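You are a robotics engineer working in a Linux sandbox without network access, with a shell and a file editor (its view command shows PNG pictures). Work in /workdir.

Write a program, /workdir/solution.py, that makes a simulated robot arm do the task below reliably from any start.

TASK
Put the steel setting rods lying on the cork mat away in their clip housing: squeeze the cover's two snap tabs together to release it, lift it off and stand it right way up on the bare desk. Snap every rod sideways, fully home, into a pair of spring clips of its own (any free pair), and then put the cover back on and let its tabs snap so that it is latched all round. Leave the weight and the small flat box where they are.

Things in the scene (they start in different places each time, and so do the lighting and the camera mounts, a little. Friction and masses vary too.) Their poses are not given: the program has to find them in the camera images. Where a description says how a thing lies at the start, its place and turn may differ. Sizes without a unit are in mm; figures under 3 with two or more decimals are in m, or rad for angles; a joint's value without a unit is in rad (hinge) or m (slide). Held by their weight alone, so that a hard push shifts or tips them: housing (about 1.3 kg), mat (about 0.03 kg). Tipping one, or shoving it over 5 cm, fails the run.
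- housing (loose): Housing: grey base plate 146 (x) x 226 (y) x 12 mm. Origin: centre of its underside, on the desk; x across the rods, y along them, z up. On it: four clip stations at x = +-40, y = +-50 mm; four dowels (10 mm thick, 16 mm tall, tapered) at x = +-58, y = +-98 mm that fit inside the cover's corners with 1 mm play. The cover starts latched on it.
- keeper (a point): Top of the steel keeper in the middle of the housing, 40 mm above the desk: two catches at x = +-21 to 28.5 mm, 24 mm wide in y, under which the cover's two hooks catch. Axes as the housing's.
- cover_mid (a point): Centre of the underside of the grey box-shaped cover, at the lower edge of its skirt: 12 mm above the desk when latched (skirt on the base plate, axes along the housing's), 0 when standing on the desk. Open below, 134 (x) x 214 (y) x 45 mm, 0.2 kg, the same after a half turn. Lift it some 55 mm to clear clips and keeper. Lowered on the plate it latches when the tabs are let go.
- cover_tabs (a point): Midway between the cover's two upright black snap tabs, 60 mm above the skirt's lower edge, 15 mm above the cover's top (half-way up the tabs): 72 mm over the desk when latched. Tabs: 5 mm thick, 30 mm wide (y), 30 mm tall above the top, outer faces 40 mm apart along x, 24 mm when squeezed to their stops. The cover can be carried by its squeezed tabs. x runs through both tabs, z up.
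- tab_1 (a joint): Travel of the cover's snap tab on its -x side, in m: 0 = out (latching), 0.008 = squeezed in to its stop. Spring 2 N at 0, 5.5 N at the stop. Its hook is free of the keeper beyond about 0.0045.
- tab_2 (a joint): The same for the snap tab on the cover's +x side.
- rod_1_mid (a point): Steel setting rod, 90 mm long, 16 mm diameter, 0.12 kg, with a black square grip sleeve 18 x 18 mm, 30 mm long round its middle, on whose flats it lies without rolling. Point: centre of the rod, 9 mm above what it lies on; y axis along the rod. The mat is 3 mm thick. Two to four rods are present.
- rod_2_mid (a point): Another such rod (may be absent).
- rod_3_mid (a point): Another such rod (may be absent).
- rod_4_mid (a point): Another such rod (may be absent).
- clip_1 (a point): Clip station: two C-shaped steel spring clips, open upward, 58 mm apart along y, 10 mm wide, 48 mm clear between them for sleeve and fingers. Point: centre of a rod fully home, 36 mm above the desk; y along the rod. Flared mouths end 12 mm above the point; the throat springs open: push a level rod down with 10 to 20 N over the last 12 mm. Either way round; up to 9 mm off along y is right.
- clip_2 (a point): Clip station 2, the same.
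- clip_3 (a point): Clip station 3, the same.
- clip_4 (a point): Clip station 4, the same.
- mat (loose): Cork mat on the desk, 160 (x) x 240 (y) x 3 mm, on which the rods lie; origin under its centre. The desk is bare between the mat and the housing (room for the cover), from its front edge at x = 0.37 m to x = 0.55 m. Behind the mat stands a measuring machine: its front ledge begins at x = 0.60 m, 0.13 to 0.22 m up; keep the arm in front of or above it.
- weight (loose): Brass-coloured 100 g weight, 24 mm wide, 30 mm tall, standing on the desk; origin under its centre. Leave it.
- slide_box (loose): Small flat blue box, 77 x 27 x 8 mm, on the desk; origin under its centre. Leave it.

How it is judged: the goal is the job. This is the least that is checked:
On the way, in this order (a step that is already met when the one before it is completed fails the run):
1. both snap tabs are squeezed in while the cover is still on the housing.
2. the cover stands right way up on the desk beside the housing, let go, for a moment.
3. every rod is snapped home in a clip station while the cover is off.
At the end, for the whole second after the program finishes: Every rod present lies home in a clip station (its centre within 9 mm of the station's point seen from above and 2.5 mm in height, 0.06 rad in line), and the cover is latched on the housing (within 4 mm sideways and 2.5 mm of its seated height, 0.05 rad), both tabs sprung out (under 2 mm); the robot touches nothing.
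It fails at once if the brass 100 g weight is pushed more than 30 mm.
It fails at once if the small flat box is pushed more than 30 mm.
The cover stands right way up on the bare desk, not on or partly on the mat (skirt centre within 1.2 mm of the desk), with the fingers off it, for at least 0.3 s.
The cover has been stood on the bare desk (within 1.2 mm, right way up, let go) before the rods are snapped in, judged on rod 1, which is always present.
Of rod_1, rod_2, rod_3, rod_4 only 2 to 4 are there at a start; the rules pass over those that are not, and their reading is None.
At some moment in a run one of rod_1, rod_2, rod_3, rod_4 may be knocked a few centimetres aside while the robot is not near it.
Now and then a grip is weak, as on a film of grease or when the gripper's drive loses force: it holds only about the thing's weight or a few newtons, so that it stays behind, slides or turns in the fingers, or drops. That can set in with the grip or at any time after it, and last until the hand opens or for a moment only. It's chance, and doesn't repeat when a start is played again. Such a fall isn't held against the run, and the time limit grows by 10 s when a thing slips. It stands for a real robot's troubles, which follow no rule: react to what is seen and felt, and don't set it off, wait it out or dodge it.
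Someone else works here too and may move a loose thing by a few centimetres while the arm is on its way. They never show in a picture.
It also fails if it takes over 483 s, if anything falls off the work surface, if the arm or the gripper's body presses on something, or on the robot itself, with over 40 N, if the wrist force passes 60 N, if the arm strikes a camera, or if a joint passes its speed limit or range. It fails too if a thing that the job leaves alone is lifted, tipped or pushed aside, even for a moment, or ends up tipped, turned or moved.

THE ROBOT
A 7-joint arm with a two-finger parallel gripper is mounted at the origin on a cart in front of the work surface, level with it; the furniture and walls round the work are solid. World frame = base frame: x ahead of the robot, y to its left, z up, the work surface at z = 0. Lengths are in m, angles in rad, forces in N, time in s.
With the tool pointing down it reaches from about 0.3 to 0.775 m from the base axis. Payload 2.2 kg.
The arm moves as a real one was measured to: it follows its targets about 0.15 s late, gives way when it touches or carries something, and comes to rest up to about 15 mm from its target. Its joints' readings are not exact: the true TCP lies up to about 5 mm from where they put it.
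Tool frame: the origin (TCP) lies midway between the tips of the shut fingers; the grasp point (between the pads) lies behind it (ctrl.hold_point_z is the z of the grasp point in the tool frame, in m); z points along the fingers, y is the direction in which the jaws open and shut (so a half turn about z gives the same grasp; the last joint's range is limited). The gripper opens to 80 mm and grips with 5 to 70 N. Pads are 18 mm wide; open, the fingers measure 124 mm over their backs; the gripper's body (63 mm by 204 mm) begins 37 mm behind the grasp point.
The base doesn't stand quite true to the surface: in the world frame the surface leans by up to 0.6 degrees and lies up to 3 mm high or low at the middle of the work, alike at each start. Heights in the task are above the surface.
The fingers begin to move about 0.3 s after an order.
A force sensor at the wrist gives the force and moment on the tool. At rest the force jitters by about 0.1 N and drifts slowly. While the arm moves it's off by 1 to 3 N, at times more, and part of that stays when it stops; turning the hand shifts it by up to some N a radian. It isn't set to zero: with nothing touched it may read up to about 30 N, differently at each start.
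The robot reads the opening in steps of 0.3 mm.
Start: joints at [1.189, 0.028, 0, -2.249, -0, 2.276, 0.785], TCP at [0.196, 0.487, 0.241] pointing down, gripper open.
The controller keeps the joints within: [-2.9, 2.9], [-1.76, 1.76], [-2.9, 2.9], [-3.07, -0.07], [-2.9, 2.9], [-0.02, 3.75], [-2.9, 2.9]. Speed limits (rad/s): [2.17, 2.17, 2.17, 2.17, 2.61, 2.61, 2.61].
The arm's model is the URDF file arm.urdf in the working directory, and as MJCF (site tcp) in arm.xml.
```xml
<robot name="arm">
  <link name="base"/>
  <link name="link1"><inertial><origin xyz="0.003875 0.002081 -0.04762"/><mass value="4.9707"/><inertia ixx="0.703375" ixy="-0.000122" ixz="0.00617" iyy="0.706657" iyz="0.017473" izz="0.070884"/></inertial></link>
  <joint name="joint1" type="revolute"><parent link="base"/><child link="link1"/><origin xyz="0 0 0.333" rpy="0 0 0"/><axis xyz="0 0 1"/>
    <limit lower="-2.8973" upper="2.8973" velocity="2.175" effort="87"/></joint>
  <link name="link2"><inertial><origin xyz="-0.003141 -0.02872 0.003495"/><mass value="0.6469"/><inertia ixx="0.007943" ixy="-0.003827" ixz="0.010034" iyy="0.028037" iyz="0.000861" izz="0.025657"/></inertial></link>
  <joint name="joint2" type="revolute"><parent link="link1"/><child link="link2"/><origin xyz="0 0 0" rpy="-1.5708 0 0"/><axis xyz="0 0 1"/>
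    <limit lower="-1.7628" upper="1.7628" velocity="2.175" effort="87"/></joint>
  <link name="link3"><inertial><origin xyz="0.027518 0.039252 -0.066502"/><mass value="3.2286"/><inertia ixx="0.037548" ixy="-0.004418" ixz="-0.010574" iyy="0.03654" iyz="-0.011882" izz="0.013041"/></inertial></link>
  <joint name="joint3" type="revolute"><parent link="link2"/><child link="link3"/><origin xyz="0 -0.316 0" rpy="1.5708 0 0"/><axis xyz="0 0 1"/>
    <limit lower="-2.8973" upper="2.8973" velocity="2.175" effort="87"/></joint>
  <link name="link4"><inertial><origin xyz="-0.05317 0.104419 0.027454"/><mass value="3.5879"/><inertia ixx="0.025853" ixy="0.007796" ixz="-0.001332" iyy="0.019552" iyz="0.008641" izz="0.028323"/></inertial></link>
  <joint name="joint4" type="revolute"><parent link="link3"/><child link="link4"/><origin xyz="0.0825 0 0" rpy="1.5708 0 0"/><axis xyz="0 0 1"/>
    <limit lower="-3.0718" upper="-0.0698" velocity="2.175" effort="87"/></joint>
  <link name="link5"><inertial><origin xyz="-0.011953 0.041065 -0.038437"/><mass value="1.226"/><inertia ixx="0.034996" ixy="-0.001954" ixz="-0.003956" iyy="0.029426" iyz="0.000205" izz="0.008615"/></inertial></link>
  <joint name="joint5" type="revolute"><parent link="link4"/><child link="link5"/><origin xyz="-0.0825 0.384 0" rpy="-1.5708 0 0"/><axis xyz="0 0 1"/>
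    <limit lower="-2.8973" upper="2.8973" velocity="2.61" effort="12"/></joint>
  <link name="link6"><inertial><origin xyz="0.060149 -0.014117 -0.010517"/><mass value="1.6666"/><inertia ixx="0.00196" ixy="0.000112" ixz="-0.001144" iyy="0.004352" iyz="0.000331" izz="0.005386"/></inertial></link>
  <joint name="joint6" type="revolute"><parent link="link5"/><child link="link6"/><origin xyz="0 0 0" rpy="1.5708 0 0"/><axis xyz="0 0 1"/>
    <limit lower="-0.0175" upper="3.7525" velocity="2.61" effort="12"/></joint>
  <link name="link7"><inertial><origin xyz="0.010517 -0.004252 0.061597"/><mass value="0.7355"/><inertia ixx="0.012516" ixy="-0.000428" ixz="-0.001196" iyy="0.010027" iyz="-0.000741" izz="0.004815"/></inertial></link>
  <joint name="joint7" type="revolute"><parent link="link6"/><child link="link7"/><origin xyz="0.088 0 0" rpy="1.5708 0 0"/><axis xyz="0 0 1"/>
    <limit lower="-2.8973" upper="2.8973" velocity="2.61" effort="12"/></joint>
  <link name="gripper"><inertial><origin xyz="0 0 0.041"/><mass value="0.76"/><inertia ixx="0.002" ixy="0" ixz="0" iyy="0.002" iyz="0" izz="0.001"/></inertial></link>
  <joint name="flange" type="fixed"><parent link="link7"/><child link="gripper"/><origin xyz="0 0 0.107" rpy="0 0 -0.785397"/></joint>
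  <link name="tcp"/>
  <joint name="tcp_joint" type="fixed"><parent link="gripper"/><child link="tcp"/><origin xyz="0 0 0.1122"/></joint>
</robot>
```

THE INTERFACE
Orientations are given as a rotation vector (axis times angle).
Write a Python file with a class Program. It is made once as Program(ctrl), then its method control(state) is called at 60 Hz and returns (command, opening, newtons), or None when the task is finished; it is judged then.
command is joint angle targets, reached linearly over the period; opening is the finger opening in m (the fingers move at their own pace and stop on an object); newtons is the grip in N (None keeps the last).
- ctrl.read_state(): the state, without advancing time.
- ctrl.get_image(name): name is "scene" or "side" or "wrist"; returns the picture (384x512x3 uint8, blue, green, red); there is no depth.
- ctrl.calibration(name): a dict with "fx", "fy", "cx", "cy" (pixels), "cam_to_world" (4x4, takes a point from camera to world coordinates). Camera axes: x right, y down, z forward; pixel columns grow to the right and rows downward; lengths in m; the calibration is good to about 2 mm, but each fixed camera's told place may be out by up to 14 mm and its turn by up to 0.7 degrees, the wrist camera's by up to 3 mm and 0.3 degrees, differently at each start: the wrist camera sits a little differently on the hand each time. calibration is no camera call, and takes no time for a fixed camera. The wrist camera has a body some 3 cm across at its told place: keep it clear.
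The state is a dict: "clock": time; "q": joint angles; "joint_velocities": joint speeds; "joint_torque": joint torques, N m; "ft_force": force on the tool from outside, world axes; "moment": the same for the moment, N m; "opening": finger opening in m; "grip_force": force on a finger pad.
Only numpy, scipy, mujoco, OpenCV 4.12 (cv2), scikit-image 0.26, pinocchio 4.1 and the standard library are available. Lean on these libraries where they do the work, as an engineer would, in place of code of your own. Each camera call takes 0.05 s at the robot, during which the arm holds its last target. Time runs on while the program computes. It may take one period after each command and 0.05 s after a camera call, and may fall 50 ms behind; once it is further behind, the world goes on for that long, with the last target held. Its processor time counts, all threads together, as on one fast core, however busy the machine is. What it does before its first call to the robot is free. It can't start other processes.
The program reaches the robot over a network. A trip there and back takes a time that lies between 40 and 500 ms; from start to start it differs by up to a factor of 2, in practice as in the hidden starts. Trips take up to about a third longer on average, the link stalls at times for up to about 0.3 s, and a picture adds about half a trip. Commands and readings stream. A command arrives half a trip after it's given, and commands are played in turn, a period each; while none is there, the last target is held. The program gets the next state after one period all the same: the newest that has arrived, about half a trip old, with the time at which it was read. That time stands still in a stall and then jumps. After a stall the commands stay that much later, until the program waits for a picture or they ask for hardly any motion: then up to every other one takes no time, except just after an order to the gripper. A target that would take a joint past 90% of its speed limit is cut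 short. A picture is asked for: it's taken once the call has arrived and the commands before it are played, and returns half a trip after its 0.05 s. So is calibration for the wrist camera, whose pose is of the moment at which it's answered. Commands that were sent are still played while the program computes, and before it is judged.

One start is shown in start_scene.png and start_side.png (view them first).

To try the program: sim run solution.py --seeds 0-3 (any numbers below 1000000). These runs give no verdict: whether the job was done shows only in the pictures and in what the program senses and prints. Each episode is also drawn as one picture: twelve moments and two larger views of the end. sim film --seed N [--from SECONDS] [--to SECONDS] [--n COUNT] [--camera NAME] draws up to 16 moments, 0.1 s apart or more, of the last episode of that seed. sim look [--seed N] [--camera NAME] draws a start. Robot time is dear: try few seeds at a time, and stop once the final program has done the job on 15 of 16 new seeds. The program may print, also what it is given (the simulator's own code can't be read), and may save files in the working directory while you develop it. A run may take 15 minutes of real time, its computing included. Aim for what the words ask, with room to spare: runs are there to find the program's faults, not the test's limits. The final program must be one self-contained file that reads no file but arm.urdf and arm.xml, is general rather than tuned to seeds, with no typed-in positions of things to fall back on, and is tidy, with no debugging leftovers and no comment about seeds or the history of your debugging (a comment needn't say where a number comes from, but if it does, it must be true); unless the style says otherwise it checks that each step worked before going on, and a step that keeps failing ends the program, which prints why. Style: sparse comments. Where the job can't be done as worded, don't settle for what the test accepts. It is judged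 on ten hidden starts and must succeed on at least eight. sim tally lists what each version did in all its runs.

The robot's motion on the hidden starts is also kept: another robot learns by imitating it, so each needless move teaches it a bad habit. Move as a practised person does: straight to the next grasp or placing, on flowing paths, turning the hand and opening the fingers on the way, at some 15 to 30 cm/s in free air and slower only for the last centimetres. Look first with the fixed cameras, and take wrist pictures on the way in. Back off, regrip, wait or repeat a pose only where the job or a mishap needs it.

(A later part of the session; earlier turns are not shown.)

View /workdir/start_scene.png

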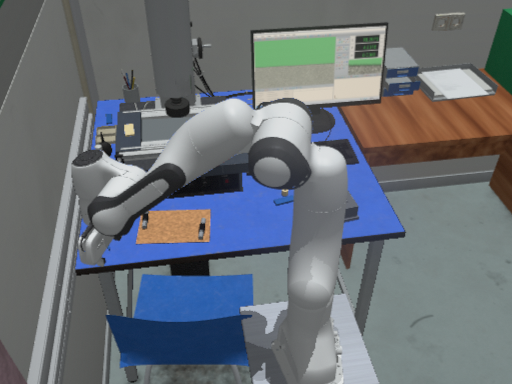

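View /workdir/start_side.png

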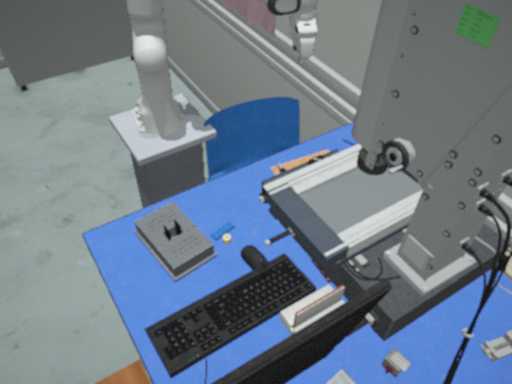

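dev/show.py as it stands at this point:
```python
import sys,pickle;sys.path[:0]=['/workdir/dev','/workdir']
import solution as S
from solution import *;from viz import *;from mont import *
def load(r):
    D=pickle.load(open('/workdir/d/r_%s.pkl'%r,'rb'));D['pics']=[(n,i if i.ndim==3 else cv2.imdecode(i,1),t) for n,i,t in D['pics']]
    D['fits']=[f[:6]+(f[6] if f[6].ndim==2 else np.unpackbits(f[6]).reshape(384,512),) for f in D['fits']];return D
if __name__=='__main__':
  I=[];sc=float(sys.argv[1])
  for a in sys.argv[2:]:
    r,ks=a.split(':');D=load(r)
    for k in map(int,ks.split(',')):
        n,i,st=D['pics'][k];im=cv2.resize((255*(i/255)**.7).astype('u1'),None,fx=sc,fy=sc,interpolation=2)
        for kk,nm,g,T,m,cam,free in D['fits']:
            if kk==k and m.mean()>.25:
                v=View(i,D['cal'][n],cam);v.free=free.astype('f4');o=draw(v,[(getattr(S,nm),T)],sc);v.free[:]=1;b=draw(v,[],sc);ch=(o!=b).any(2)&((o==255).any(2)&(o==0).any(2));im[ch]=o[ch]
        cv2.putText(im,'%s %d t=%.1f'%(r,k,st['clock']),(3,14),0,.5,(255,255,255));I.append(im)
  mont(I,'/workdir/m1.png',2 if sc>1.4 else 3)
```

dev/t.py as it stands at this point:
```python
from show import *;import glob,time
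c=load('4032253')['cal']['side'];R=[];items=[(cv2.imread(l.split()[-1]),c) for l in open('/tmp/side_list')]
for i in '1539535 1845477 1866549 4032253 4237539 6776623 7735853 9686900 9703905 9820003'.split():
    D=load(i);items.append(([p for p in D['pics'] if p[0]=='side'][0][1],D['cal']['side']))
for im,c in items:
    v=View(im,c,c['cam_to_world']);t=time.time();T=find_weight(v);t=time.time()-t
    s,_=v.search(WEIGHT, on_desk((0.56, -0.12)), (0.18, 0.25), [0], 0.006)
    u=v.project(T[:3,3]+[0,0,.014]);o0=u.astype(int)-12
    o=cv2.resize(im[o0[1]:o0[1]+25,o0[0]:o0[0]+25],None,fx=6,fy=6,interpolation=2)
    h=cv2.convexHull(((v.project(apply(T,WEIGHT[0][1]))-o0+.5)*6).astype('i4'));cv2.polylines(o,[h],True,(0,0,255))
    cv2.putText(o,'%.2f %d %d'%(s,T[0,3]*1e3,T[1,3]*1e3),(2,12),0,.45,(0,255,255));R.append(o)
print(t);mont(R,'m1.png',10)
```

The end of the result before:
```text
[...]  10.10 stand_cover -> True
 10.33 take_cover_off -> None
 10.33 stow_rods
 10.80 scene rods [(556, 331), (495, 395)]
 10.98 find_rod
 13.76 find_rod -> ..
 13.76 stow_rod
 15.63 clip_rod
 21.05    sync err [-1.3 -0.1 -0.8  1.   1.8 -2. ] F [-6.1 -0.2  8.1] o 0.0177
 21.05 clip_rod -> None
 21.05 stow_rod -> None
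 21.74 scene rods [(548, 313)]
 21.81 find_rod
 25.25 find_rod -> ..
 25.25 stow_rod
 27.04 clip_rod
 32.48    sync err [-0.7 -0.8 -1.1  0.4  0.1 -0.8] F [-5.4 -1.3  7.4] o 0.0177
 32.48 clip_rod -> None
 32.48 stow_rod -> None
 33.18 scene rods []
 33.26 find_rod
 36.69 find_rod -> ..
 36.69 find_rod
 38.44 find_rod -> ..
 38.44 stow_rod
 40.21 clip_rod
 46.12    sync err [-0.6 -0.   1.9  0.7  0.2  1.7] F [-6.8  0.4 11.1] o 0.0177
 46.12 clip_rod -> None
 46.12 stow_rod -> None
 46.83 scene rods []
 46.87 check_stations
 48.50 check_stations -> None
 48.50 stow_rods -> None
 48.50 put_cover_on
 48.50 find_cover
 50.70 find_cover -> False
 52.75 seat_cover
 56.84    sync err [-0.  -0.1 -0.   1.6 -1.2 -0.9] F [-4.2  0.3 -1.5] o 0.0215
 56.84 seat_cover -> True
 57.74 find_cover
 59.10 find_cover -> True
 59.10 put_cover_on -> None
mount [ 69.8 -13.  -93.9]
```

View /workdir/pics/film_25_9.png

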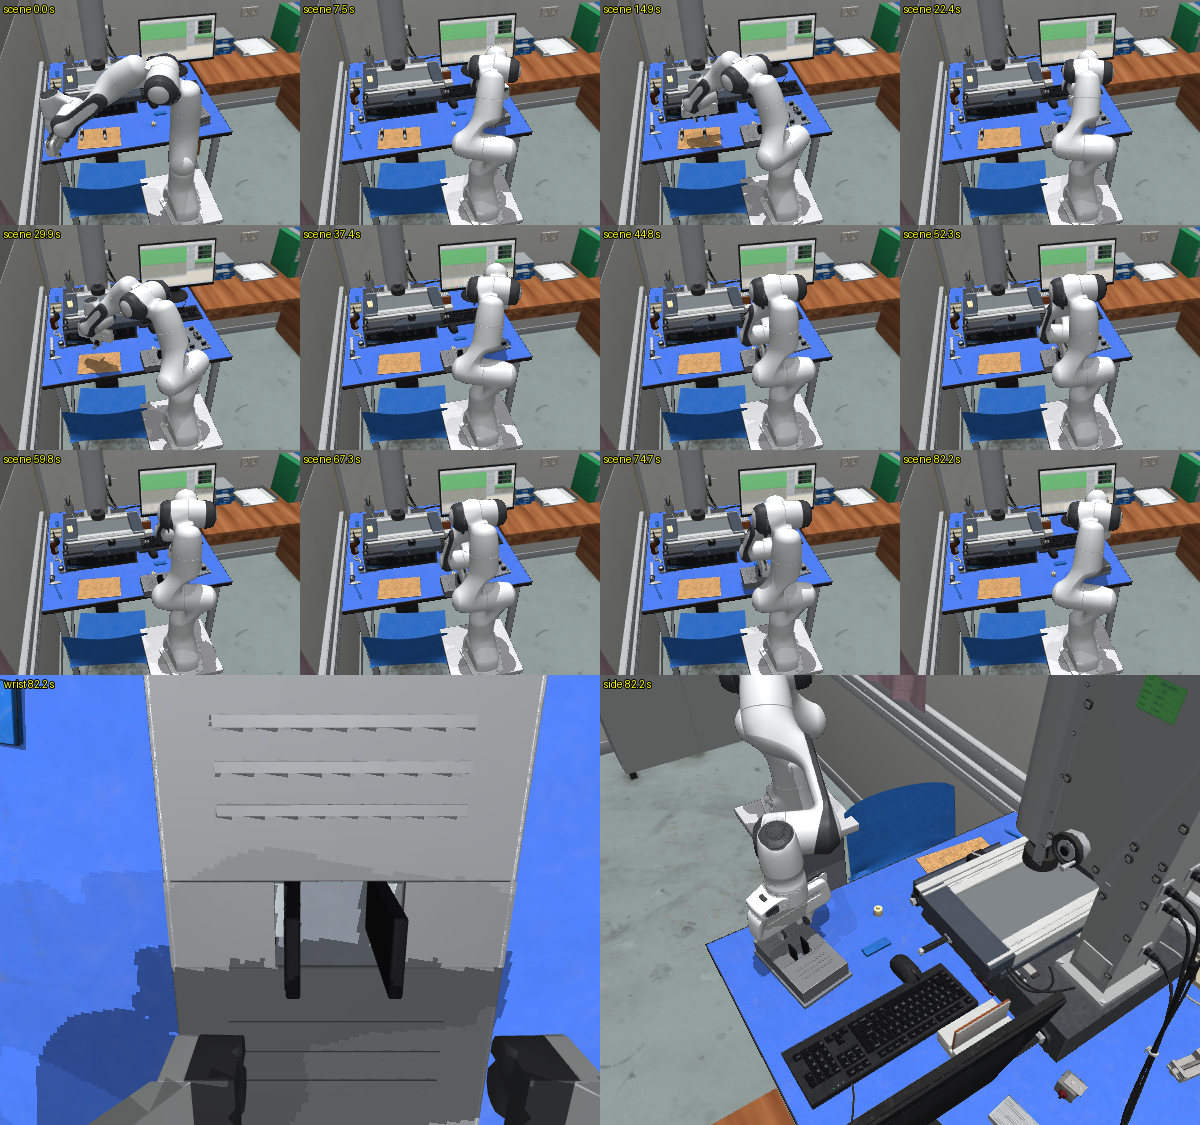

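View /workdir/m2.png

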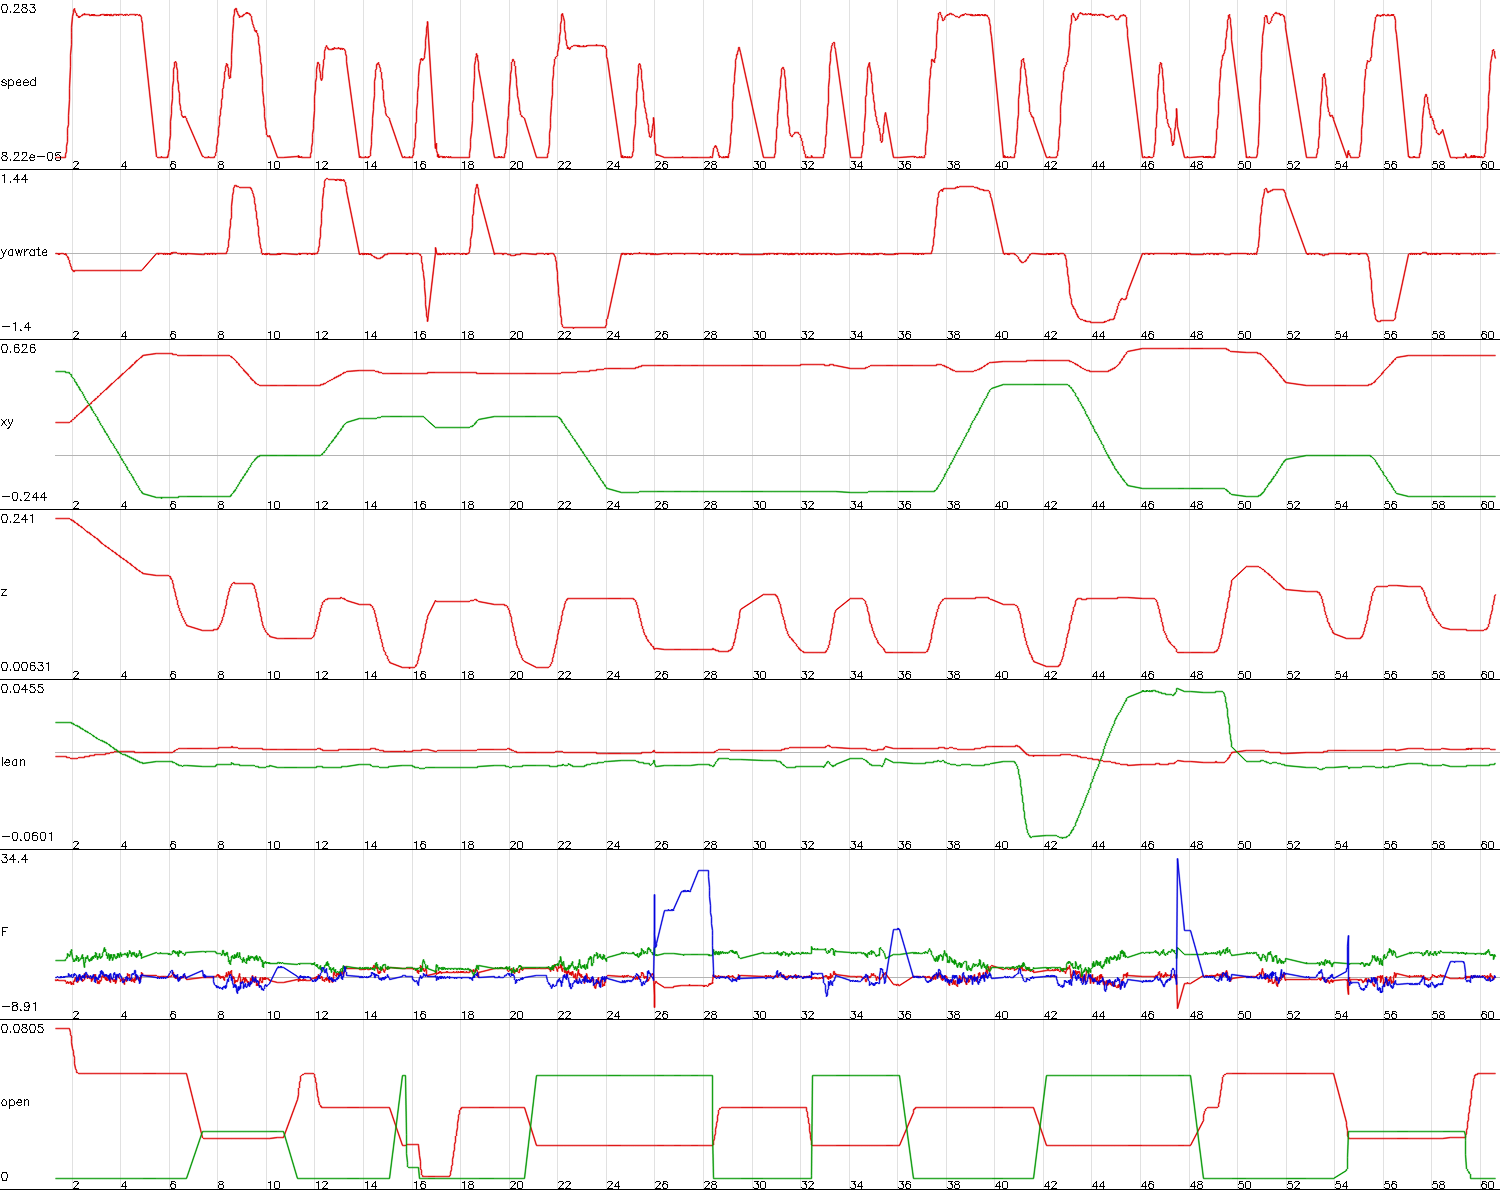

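```bash
cd /workdir && grep -E "wrist COVER" d/r_9508758.txt d/r_420582.txt d/r_9506219.txt; sed -n '/ 13.80/,/ 36.54/p' d/r_420582.txt | cut -c1-150; echo; grep -E "ROD|MAT" d/r_9506219.txt | head -30; python3 - <<'E'
import sys;sys.path.insert(0,'dev')
from show import *
for i in('9508758','420582','9506219'):
    print(i,[(k,p[0],round(p[2]['clock'],1)) for k,p in enumerate(load(i)['pics'])])
E
```

```text
d/r_9508758.txt: 39.32    fit 14 wrist COVER [420.7 -14.4  -0. ] [-9.1 -1.9] 0.005 [50 82 78]
d/r_9508758.txt: 39.32    fit 14 wrist COVER [420.6 -11.8   0.2] [ -9.3 -40.3] 0.023 [50 72 86]
d/r_9508758.txt: 39.32    fit 14 wrist COVER [418.6  -3.2   3.9] [  10.1 -173.1] 0.089 [38 60 68]
d/r_9508758.txt: 39.32    fit 14 wrist COVER [420.6 -11.9   0.2] [ -9.3 -40.3] 0.023 [51 73 87]
d/r_9508758.txt: 50.10    fit 17 wrist COVER [421.1 -14.5  -0.1] [-9.2 -1.6] -0.003 [50 84 76]
d/r_9508758.txt: 50.10    fit 17 wrist COVER [421.1 -11.9  -0. ] [-10.  -41.4] 0.016 [51 75 86]
d/r_9508758.txt: 50.10    fit 17 wrist COVER [406.4  12.8  28.1] [  94.6 -117.2] 0.069 [40 11 43]
d/r_9508758.txt: 50.10    fit 17 wrist COVER [421.1 -11.9  -0. ] [ -9.8 -43.4] 0.017 [51 73 89]
d/r_9508758.txt: 60.89    fit 20 wrist COVER [421.  -14.1  -0.1] [-9.  -1.6] -0.003 [51 82 76]
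d/r_9508758.txt: 60.89    fit 20 wrist COVER [420.9 -11.2   0.3] [ -8.3 -44.6] 0.018 [50 72 86]
d/r_9508758.txt: 60.89    fit 20 wrist COVER [405.3  25.2  30.8] [  78.8 -337.1] 0.186 [41 20 32]
d/r_9508758.txt: 60.89    fit 20 wrist COVER [420.9 -11.4   0.2] [ -8.5 -41.7] 0.016 [51 73 87]
d/r_9508758.txt: 71.65    fit 23 wrist COVER [421.2 -14.4  -0.1] [-9.3 -1.6] -0.003 [51 84 84]
d/r_9508758.txt: 71.65    fit 23 wrist COVER [421.1 -11.8   0. ] [-10.3 -42.9] 0.017 [50 75 86]
d/r_9508758.txt: 71.65    fit 23 wrist COVER [406.4  26.3  29.1] [  57.5 -336.2] 0.177 [42 20 24]
d/r_9508758.txt: 71.65    fit 23 wrist COVER [421.1 -11.6   0.1] [ -9.8 -44.7] 0.018 [51 75 86]
d/r_420582.txt: 52.50    fit 18 wrist COVER [410.6   2.9  -0.8] [-8.4 -1.5] -0.001 [54 80 61]
d/r_420582.txt: 52.50    fit 18 wrist COVER [410.6   2.8  -0.7] [-8.4 -1. ] -0.001 [53 80 61]
d/r_420582.txt: 52.50    fit 18 wrist COVER [410.6   2.8  -0.7] [-8.4 -0.9] -0.001 [53 80 61]
d/r_420582.txt: 52.50    fit 18 wrist COVER [410.1  41.5  54. ] [  13.6 -506.3] -0.027 [ 2 10  8]
d/r_9506219.txt: 50.70    fit 19 wrist COVER [420.5   6.5  -0.6] [-9.5 -1.1] 0.004 [54 79 91]
d/r_9506219.txt: 50.70    fit 19 wrist COVER [420.7   6.4  -0.7] [-11.5  -0. ] 0.004 [ 54  79 100]
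d/r_9506219.txt: 50.70    fit 19 wrist COVER [437.3  37.4  15. ] [ 167.4 -213.7] 0.228 [ 2 28 16]
d/r_9506219.txt: 50.70    fit 19 wrist COVER [420.7   6.4  -0.7] [-11.5  -0. ] 0.004 [ 54  79 100]
 13.80    adopt err [ 0.3 -0.2 -0.   0.9  0.1  5.9] at [ 496.5  215.1  105.     2.4   -8.4 3147.5] F [ 2.2  2.7 -0. ] o 0.0381 0.0
 13.80    fit 5 wrist ROD [478.2 229.5  11.3] [-8.  -0.1] 1.542 [100 100  93 100 100]
 13.80 find_rod -> ..
 13.80 next_rod -> ..
 13.80 stow_rod
 15.58    fit 6 side PLATE [ 593.2 -243.6    0.2] [-8.5 -1.5] 1.764 [90]
 15.58    adopt err [ 0.3 -0.1  0.   1.  -1.3 -0.1] at [ 478.6  229.5    6.3    1.1   -9.4 3113. ] F [2.4 2.7 0.7] o 0.0177 55.0
 15.58 clip_rod
 16.95    sync err [ 0.6 -0.6  1.5 -0.1 -1.7 -8.5] F [0.8 1.6 0.6] o 0.0005
 16.95    adopt err [ 0.6 -0.6  1.5 -0.1 -1.7 -8.5] at [ 483.2  166.2  111.3    1.1  -10.8 2687.5] F [0.8 1.6 0.6] o 0.0005 0.0
 16.95 clip_rod -> [479.1 229.7  19.9]
 16.95 stow_rod -> [479.1 229.7  19.9]
 17.20 next_rod
 17.90    adopt err [-0.5  1.3 -0.3  0.1  0.6  3.9] at [ 482.7  167.5  110.9    1.2  -10.2 2691.3] F [ 1.4  2.4 -0.1] o 0.0318 0.0
 17.90 find_rod
 19.23    adopt err [ 0.5 -0.5 -0.2  0.5 -0.4  5.7] at [ 479.7  229.3  104.8    2.    -8.9 3118.8] F [2.6 2.3 0. ] o 0.0381 0.0
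 19.23    fit 7 wrist ROD [478.2 230.   12. ] [-7.4  0.7] 1.54 [100 100  93 100 100]
 19.23    fit 7 wrist ROD [440.2 230.   11.3] [-8.7 -3.1] 1.615 [100   0  19  39   0]
 19.23 find_rod -> ..
 19.23 next_rod -> ..
 19.23 stow_rod
 21.11    fit 8 side PLATE [ 593.3 -243.6    0.2] [-8.5 -1.5] 1.764 [91]
 21.11    adopt err [ 0.4 -0.3  0.   0.9 -1.4  0.8] at [ 478.6  229.7    7.     0.2   -8.8 3111.2] F [2.6 2.6 0.5] o 0.0177 55.0
 21.11 clip_rod
 24.51    adopt err [-0.2 -0.6  0.1 -1.6  1.8 -3.8] at [ 508.6 -210.3  115.1   -0.4   -5.3  184.5] F [ 0.3  7.1 -0.9] o 0.018 10.7
 24.51    fit 9 wrist ROD [-0.2  0.2 -6. ] [17.9  0.3] 1.571 [  0 100  80   0  72]
 24.51    fit 9 wrist PLATE [ 584.2 -236.3    0.2] [-8.5 -1.5] 1.76 [95]
 26.37    sync err [-0.2 -0.3  4.9 -1.2 -2.   1.3] F [-3.   6.8 19.5] o 0.0174
 27.07    sync err [-0.4 -0.2  4.7 -1.  -1.6  1.3] F [-2.3  6.4 24.9] o 0.0174
 27.79    sync err [-0.5 -0.2  4.5 -0.8 -1.2  1.3] F [-2.4  6.5 30.8] o 0.0174
 27.79 clip_rod -> [ 527.2 -206.4   35.8]
 27.79 stow_rod -> [ 527.2 -206.4   35.8]
 28.04 next_rod
 28.56    adopt err [-1.3  0.1  2.7  0.3  1.6  1.3] at [ 526.2 -206.3   33.5    1.5   -5.5  190.3] F [-0.   6.6 -0.2] o 0.0307 0.0
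 28.56 find_rod
 30.01    adopt err [ 0.2 -0.4  0.4 -0.1  2.7  0.7] at [ 527.4 -206.8  120.9    1.4   -5.8  189.6] F [ 0.2  7.  -0.3] o 0.0381 0.0
 30.01    fit 10 wrist PLATE [ 584.2 -236.2    0.2] [-8.5 -1.5] 1.76 [90]
 30.01    fit 10 wrist SLEEVE [ 640.5 -266.1   36.7] [-8.5 -1.5] 1.76 [0 0 0]
 30.01    fit 10 wrist SLEEVE [ 646.4 -265.    36.7] [-8.5 -1.5] 1.76 [0 0 0]
 30.01    fit 10 wrist SLEEVE [ 634.6 -267.3   36.6] [-8.5 -1.5] 1.76 [0 0 0]
 30.01    fit 10 wrist SLEEVE [ 640.4 -266.1   45.7] [-8.5 -1.5] 1.76 [0 0 0]
 30.01    fit 10 wrist SLEEVE [ 646.3 -265.    45.7] [-8.5 -1.5] 1.76 [0 0 0]
 30.01    fit 10 wrist SLEEVE [ 634.5 -267.3   45.6] [-8.5 -1.5] 1.76 [0 0 0]
 30.01    fit 10 wrist SLEEVE [ 542.2 -288.5   36.2] [-8.8 -1.4] 1.757 [ 0  0 35]
 30.01    fit 10 wrist SLEEVE [ 548.4 -287.5   36. ] [-8.2 -1.5] 1.761 [ 0  0 31]
 30.01    fit 10 wrist SLEEVE [ 536.3 -289.5   36.4] [-9.1 -1.8] 1.754 [ 0  0 30]
 30.01    fit 10 wrist SLEEVE [ 542.3 -283.3   44.5] [-8.9 -1.5] 1.757 [ 0  0 28]
 30.01    fit 10 wrist SLEEVE [ 548.1 -282.2   44.7] [-8.3 -1.5] 1.761 [ 0  0 28]
 30.01    fit 10 wrist SLEEVE [ 536.2 -284.    45.1] [-8.8 -2. ] 1.754 [ 0  0 38]
 30.01    fit 10 wrist SLEEVE [ 625.5 -187.6   36.7] [-8.5 -1.5] 1.76 [0 0 0]
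 30.01    fit 10 wrist SLEEVE [ 631.4 -186.4   36.7] [-8.5 -1.5] 1.76 [0 0 0]
 30.01    fit 10 wrist SLEEVE [ 619.6 -188.7   36.6] [-8.5 -1.5] 1.76 [0 0 0]
 30.01    fit 10 wrist SLEEVE [ 625.4 -187.6   45.7] [-8.5 -1.5] 1.76 [0 0 0]
 30.01    fit 10 wrist SLEEVE [ 631.3 -186.4   45.7] [-8.5 -1.5] 1.76 [0 0 0]
 30.01    fit 10 wrist SLEEVE [ 619.5 -188.7   45.6] [-8.5 -1.5] 1.76 [0 0 0]
 30.01    fit 10 wrist SLEEVE [ 527.8 -206.5   35.3] [-10.1  -4. ] 1.76 [100 100  78]
 30.01    fit 10 wrist ROD [ 517.6 -285.1   38.6] [ 15.3 -82.8] 0.183 [ 0 12 41 12  5]
 30.01    fit 10 wrist ROD [ 521.5 -277.7   52.3] [-11.2  -3. ] -0.055 [ 0 12 25  0  2]
 30.01 find_rod -> ..
 30.01 next_rod -> ..
 30.01 stow_rod
 32.48    adopt err [-0.1 -0.3 -0.  -0.6  0.   0.6] at [ 527.8 -206.7   30.3    3.4  -10.   189.9] F [-0.3  7.9  0.7] o 0.0177 55.0
 32.48 clip_rod
 33.95    adopt err [-1.3 -0.2  0.1  1.5  3.9  0.5] at [ 508.2 -209.9  115.1    3.    -4.4  189.4] F [ 0.1  6.8 -1. ] o 0.0177 55.0
 33.95    fit 11 wrist ROD [-0.3  0.2 -6.3] [21.9  0.3] 1.571 [  0 100  90   0  73]
 33.95    fit 11 wrist PLATE [ 584.1 -236.3    0.2] [-8.5 -1.5] 1.76 [93]
 35.80    sync err [-1.3  0.  -1.   1.6  1.5 -0.5] F [-2.3  6.4 13.8] o 0.0177
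 35.80 clip_rod -> None
 35.80 stow_rod -> None
 36.07 next_rod
 36.54    fit 12 scene MAT [507.9 327.5   0.1] [-8.6 -0.9] -0.067 [98]

  6.95    fit 3 scene MAT [515.  363.8   0.1] [-8.6 -0.8] -0.081 [95]
 10.80    fit 4 scene MAT [515.  363.8   0.1] [-8.6 -0.8] -0.081 [95]
 13.76    fit 5 wrist ROD [545.8 309.8  11.7] [-8.  -0.2] 1.555 [100 100  93  87 100]
 13.76    fit 5 wrist ROD [487.8 376.5  12.6] [-8.  -0.9] 1.524 [100 100  95 100  97]
 13.76    fit 5 wrist ROD [551.7 440.4  12.5] [-8.9 -1.7] 1.533 [100 100  80 100 100]
 19.25    fit 7 wrist ROD [-0.8  0.2 -3.5] [-32.3   0. ] 1.572 [  0 100  50   0  53]
 21.74    fit 8 scene MAT [507.4 345.3   0.1] [-8.6 -0.8] -0.081 [95]
 25.25    fit 9 wrist ROD [544.7 310.8  12.9] [-8.   0.5] 1.555 [100 100  95 100  97]
 30.63    fit 11 wrist ROD [-0.7  0.2 -5.3] [1.  0.3] 1.571 [  0 100  77   0  46]
 33.18    fit 12 scene MAT [504.1 343.3   0.1] [-8.6 -0.8] -0.081 [97]
 36.69    fit 13 wrist ROD [551.4 440.4  12.2] [-8.3 -1.9] 1.534 [100 100  85 100 100]
 36.69    fit 13 wrist ROD [655.3 387.8  10.6] [-8.5 -1.5] 0.005 [ 0  0  7 40 64]
 38.44    fit 14 wrist ROD [550.8 439.7  13.2] [-8.4  0.5] 1.531 [100 100  95 100 100]
 44.33    fit 16 wrist ROD [-0.6  0.2 -2.7] [-30.4   0.3] 1.572 [  0 100 100   0  76]
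 46.83    fit 17 scene MAT [504.2 343.5   0.1] [-8.6 -0.8] -0.081 [99]
9508758 [(0, 'side', 0.4), (1, 'wrist', 1.1), (2, 'wrist', 5.6), (3, 'scene', 7.5), (4, 'scene', 11.5), (5, 'wrist', 14.3), (6, 'side', 16.2), (7, 'wrist', 19.8), (8, 'scene', 22.6), (9, 'wrist', 26.6), (10, 'side', 28.5), (11, 'wrist', 32.4), (12, 'scene', 35.1), (13, 'wrist', 37.0), (14, 'wrist', 39.3), (15, 'scene', 45.3), (16, 'wrist', 47.8), (17, 'wrist', 50.1), (18, 'scene', 56.0), (19, 'wrist', 58.5), (20, 'wrist', 60.9), (21, 'scene', 66.9), (22, 'wrist', 69.3), (23, 'wrist', 71.7), (24, 'side', 73.7), (25, 'side', 76.2), (26, 'wrist', 80.5)]
420582 [(0, 'side', 0.3), (1, 'wrist', 1.0), (2, 'wrist', 5.4), (3, 'scene', 7.2), (4, 'scene', 11.2), (5, 'wrist', 13.8), (6, 'side', 15.6), (7, 'wrist', 19.2), (8, 'side', 21.1), (9, 'wrist', 24.5), (10, 'wrist', 30.0), (11, 'wrist', 34.0), (12, 'scene', 36.5), (13, 'wrist', 40.4), (14, 'side', 42.1), (15, 'wrist', 46.0), (16, 'scene', 48.6), (17, 'wrist', 50.3), (18, 'wrist', 52.5), (19, 'side', 54.5), (20, 'side', 57.0), (21, 'wrist', 61.1)]
9506219 [(0, 'side', 0.3), (1, 'wrist', 0.9), (2, 'wrist', 5.2), (3, 'scene', 7.0), (4, 'scene', 10.8), (5, 'wrist', 13.8), (6, 'side', 15.6), (7, 'wrist', 19.2), (8, 'scene', 21.7), (9, 'wrist', 25.2), (10, 'side', 27.0), (11, 'wrist', 30.6), (12, 'scene', 33.2), (13, 'wrist', 36.7), (14, 'wrist', 38.4), (15, 'side', 40.2), (16, 'wrist', 44.3), (17, 'scene', 46.8), (18, 'wrist', 48.5), (19, 'wrist', 50.7), (20, 'side', 52.6), (21, 'side', 55.1), (22, 'wrist', 59.1)]
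```

```bash
cd /workdir && python3 dev/show.py 1.5 9508758:14 420582:9 9506219:7,13; python3 - <<'E'
import sys;sys.path.insert(0,'dev')
from show import *
D=load('9506219');R=[]
for k in (3,12):
    im=D['pics'][k][1];c=D['cal']['scene'];v=View(im,c,c['cam_to_world'])
    mat=[f[3] for f in D['fits'] if f[0]==3 and f[1]=='MAT'][0];u=v.project(mat[:3,3]).astype(int)-[70,45]
    o=cv2.resize(im[u[1]:u[1]+80,u[0]:u[0]+130],None,fx=7,fy=7,interpolation=2)
    for p in v.dark_spots(mat[:3,3]):
        spot=on_desk(v.on_level(p,.012),0,.012);a,b=spot[:2,3]-mat[:2,3]
        cv2.circle(o,((p-u+.5)*7).astype(int),5,(0,0,255),1)
        if -.1<a<.125 and abs(b)<.22:
            score, rod = v.search(ROD[2:], spot, 0.004, np.arange(16) * np.pi / 16, 0.004)
            tones = sample(v.tone, v.project(apply(rod, np.outer((0, -0.031, 0.031), (0, 1, 0))))[None])[0]
            print(k,spot[:2,3].round(3),score,heading(rod),tones)
    R.append(o)
cv2.imwrite('m2.png',np.hstack(R))
E
```

View /workdir/m1.png

View /workdir/m2.png

```text
3 [0.56  0.327] 0.3755551474075378 1.5708027017624902 [4.019331  5.078597  4.9987044]
3 [0.499 0.395] 0.4303629479298779 1.5708027017624902 [4.0623217 5.007365  4.8271866]
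3 [0.563 0.459] 0.23788310306133806 1.5708027017624902 [4.276666 4.989968 4.851947]
3 [0.509 0.325] 0.24052840978943368 1.5708027017624902 [4.749072  4.2210746 5.2626843]
3 [0.447 0.392] 0.21489085338450914 1.5708027017624902 [4.7171106 4.5495114 5.3531065]
3 [0.512 0.454] 0.12268278702393622 1.7671450604212093 [4.742464 4.605344 5.240237]
12 [0.563 0.459] 0.2462244244898122 1.5708027017624902 [4.26268   4.9940977 4.8584127]
12 [0.512 0.454] 0.12528928022971011 1.3744593726211107 [4.604521  4.634676  5.1656137]
```

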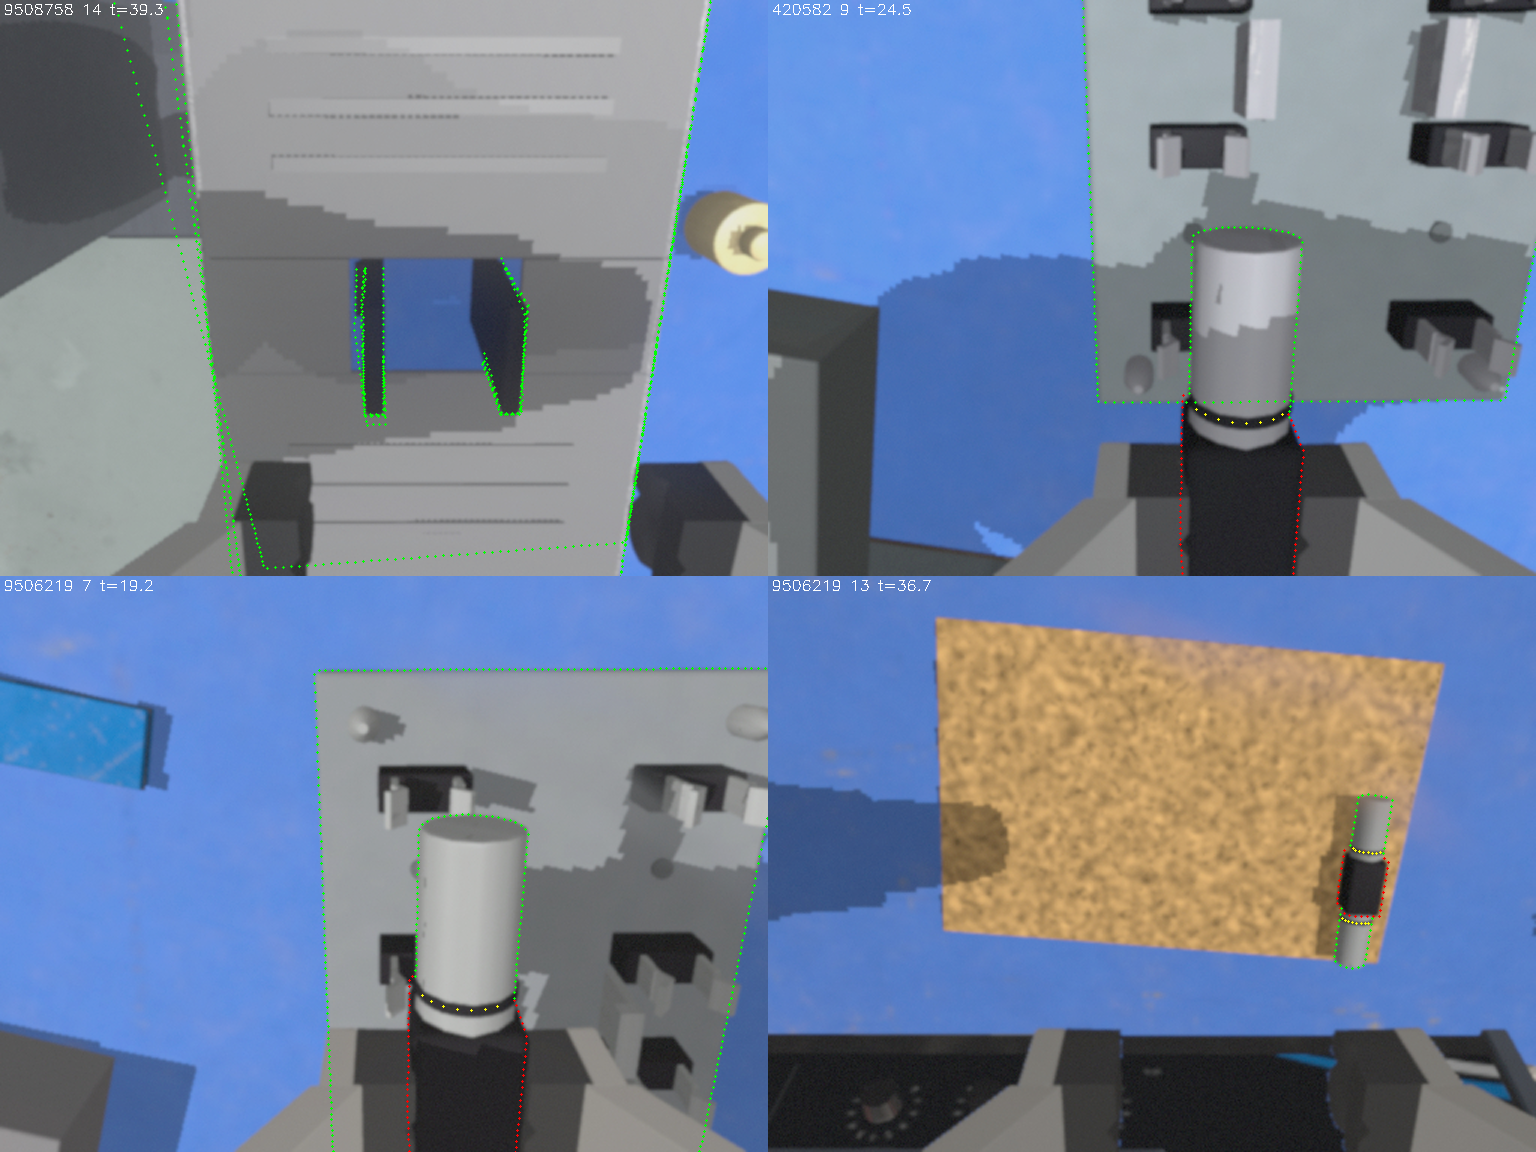

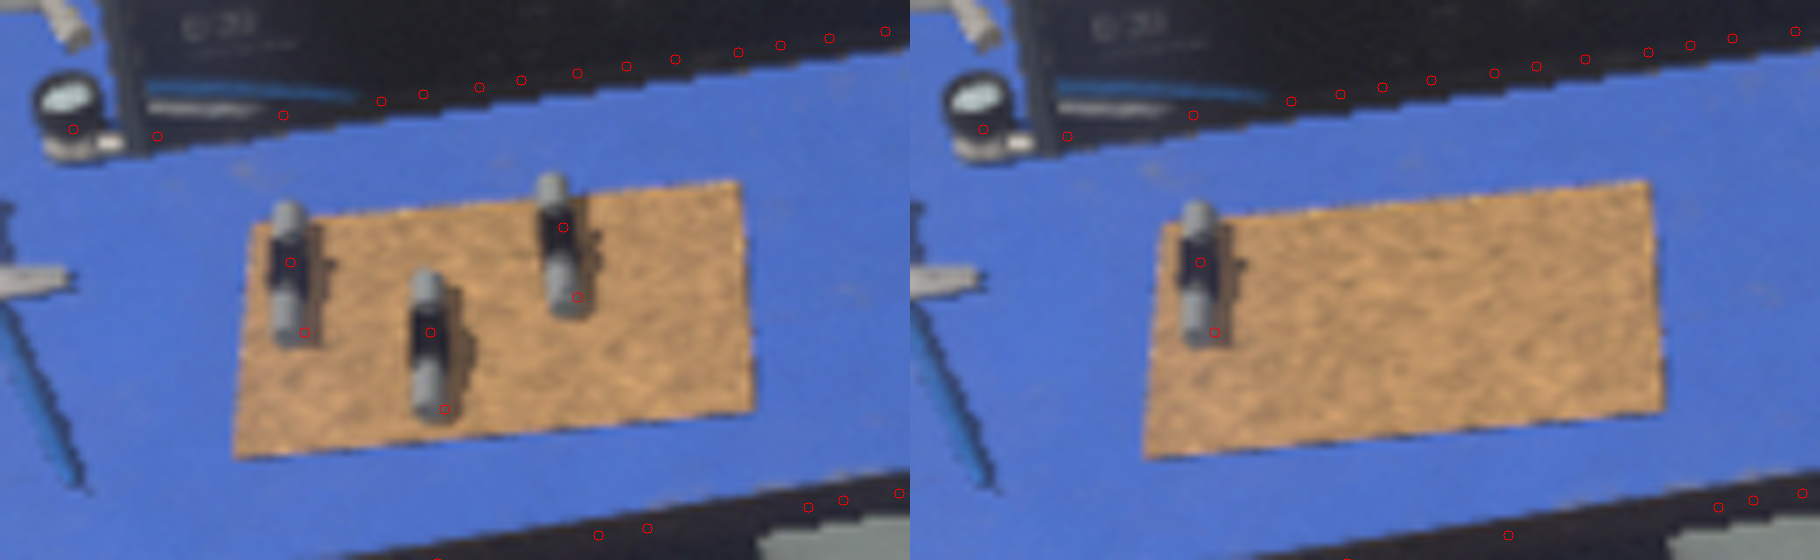

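```bash
cd /workdir && for s in $(seq 100 147); do sim look --seed $s --camera scene | tail -1; done > /tmp/scene_list; cat > dev/t.py <<'E'
from show import *;import glob
c0=load('4032253')['cal']['scene'];items=[(str(100+n),cv2.imread(l.split()[-1]),c0,None) for n,l in enumerate(open('/tmp/scene_list'))]
for f in sorted(glob.glob('d/r_*.pkl')):
    try: D=load(f[4:-4])
    except: continue
    m=[x[3] for x in D['fits'] if x[1]=='MAT']
    items+=[(f[4:8]+':%d'%k,p[1],D['cal']['scene'],1) for k,p in enumerate(D['pics']) if p[0]=='scene']
R=[]
for name,im,c,_ in items:
    v=View(im,c,c['cam_to_world']);mat,m=scan_desk(v,MAT)
    if m<.4: print(name,'no mat',m);continue
    for p in v.dark_spots(mat[:3,3]):
        spot=on_desk(v.on_level(p,.012),0,.012);a,b=spot[:2,3]-mat[:2,3]
        if -.1<a<.125 and abs(b)<.22:
            score, rod = v.search(ROD[2:], spot, 0.004, np.arange(16) * np.pi / 16, 0.004)
            t = sample(v.tone, v.project(apply(rod, np.outer((0, -0.031, 0.031), (0, 1, 0))))[None])[0];d=t[1:].min()-t[0]
            if d>.1 and score>.05:
                u=p.astype(int)-16;o=cv2.resize(im[u[1]:u[1]+33,u[0]:u[0]+33],None,fx=4,fy=4,interpolation=2)
                cv2.putText(o,'%.2f %.2f'%(score,d),(2,12),0,.45,(0,255,255));cv2.putText(o,name,(2,125),0,.45,(0,255,255));R.append((min(score/.25,d/.3),o))
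R.sort(key=lambda r:r[0]);print(len(R));mont([r[1] for r in R[:108]],'m1.png',12)
E
python3 dev/t.py
```

View /workdir/m1.png

```text
476
```

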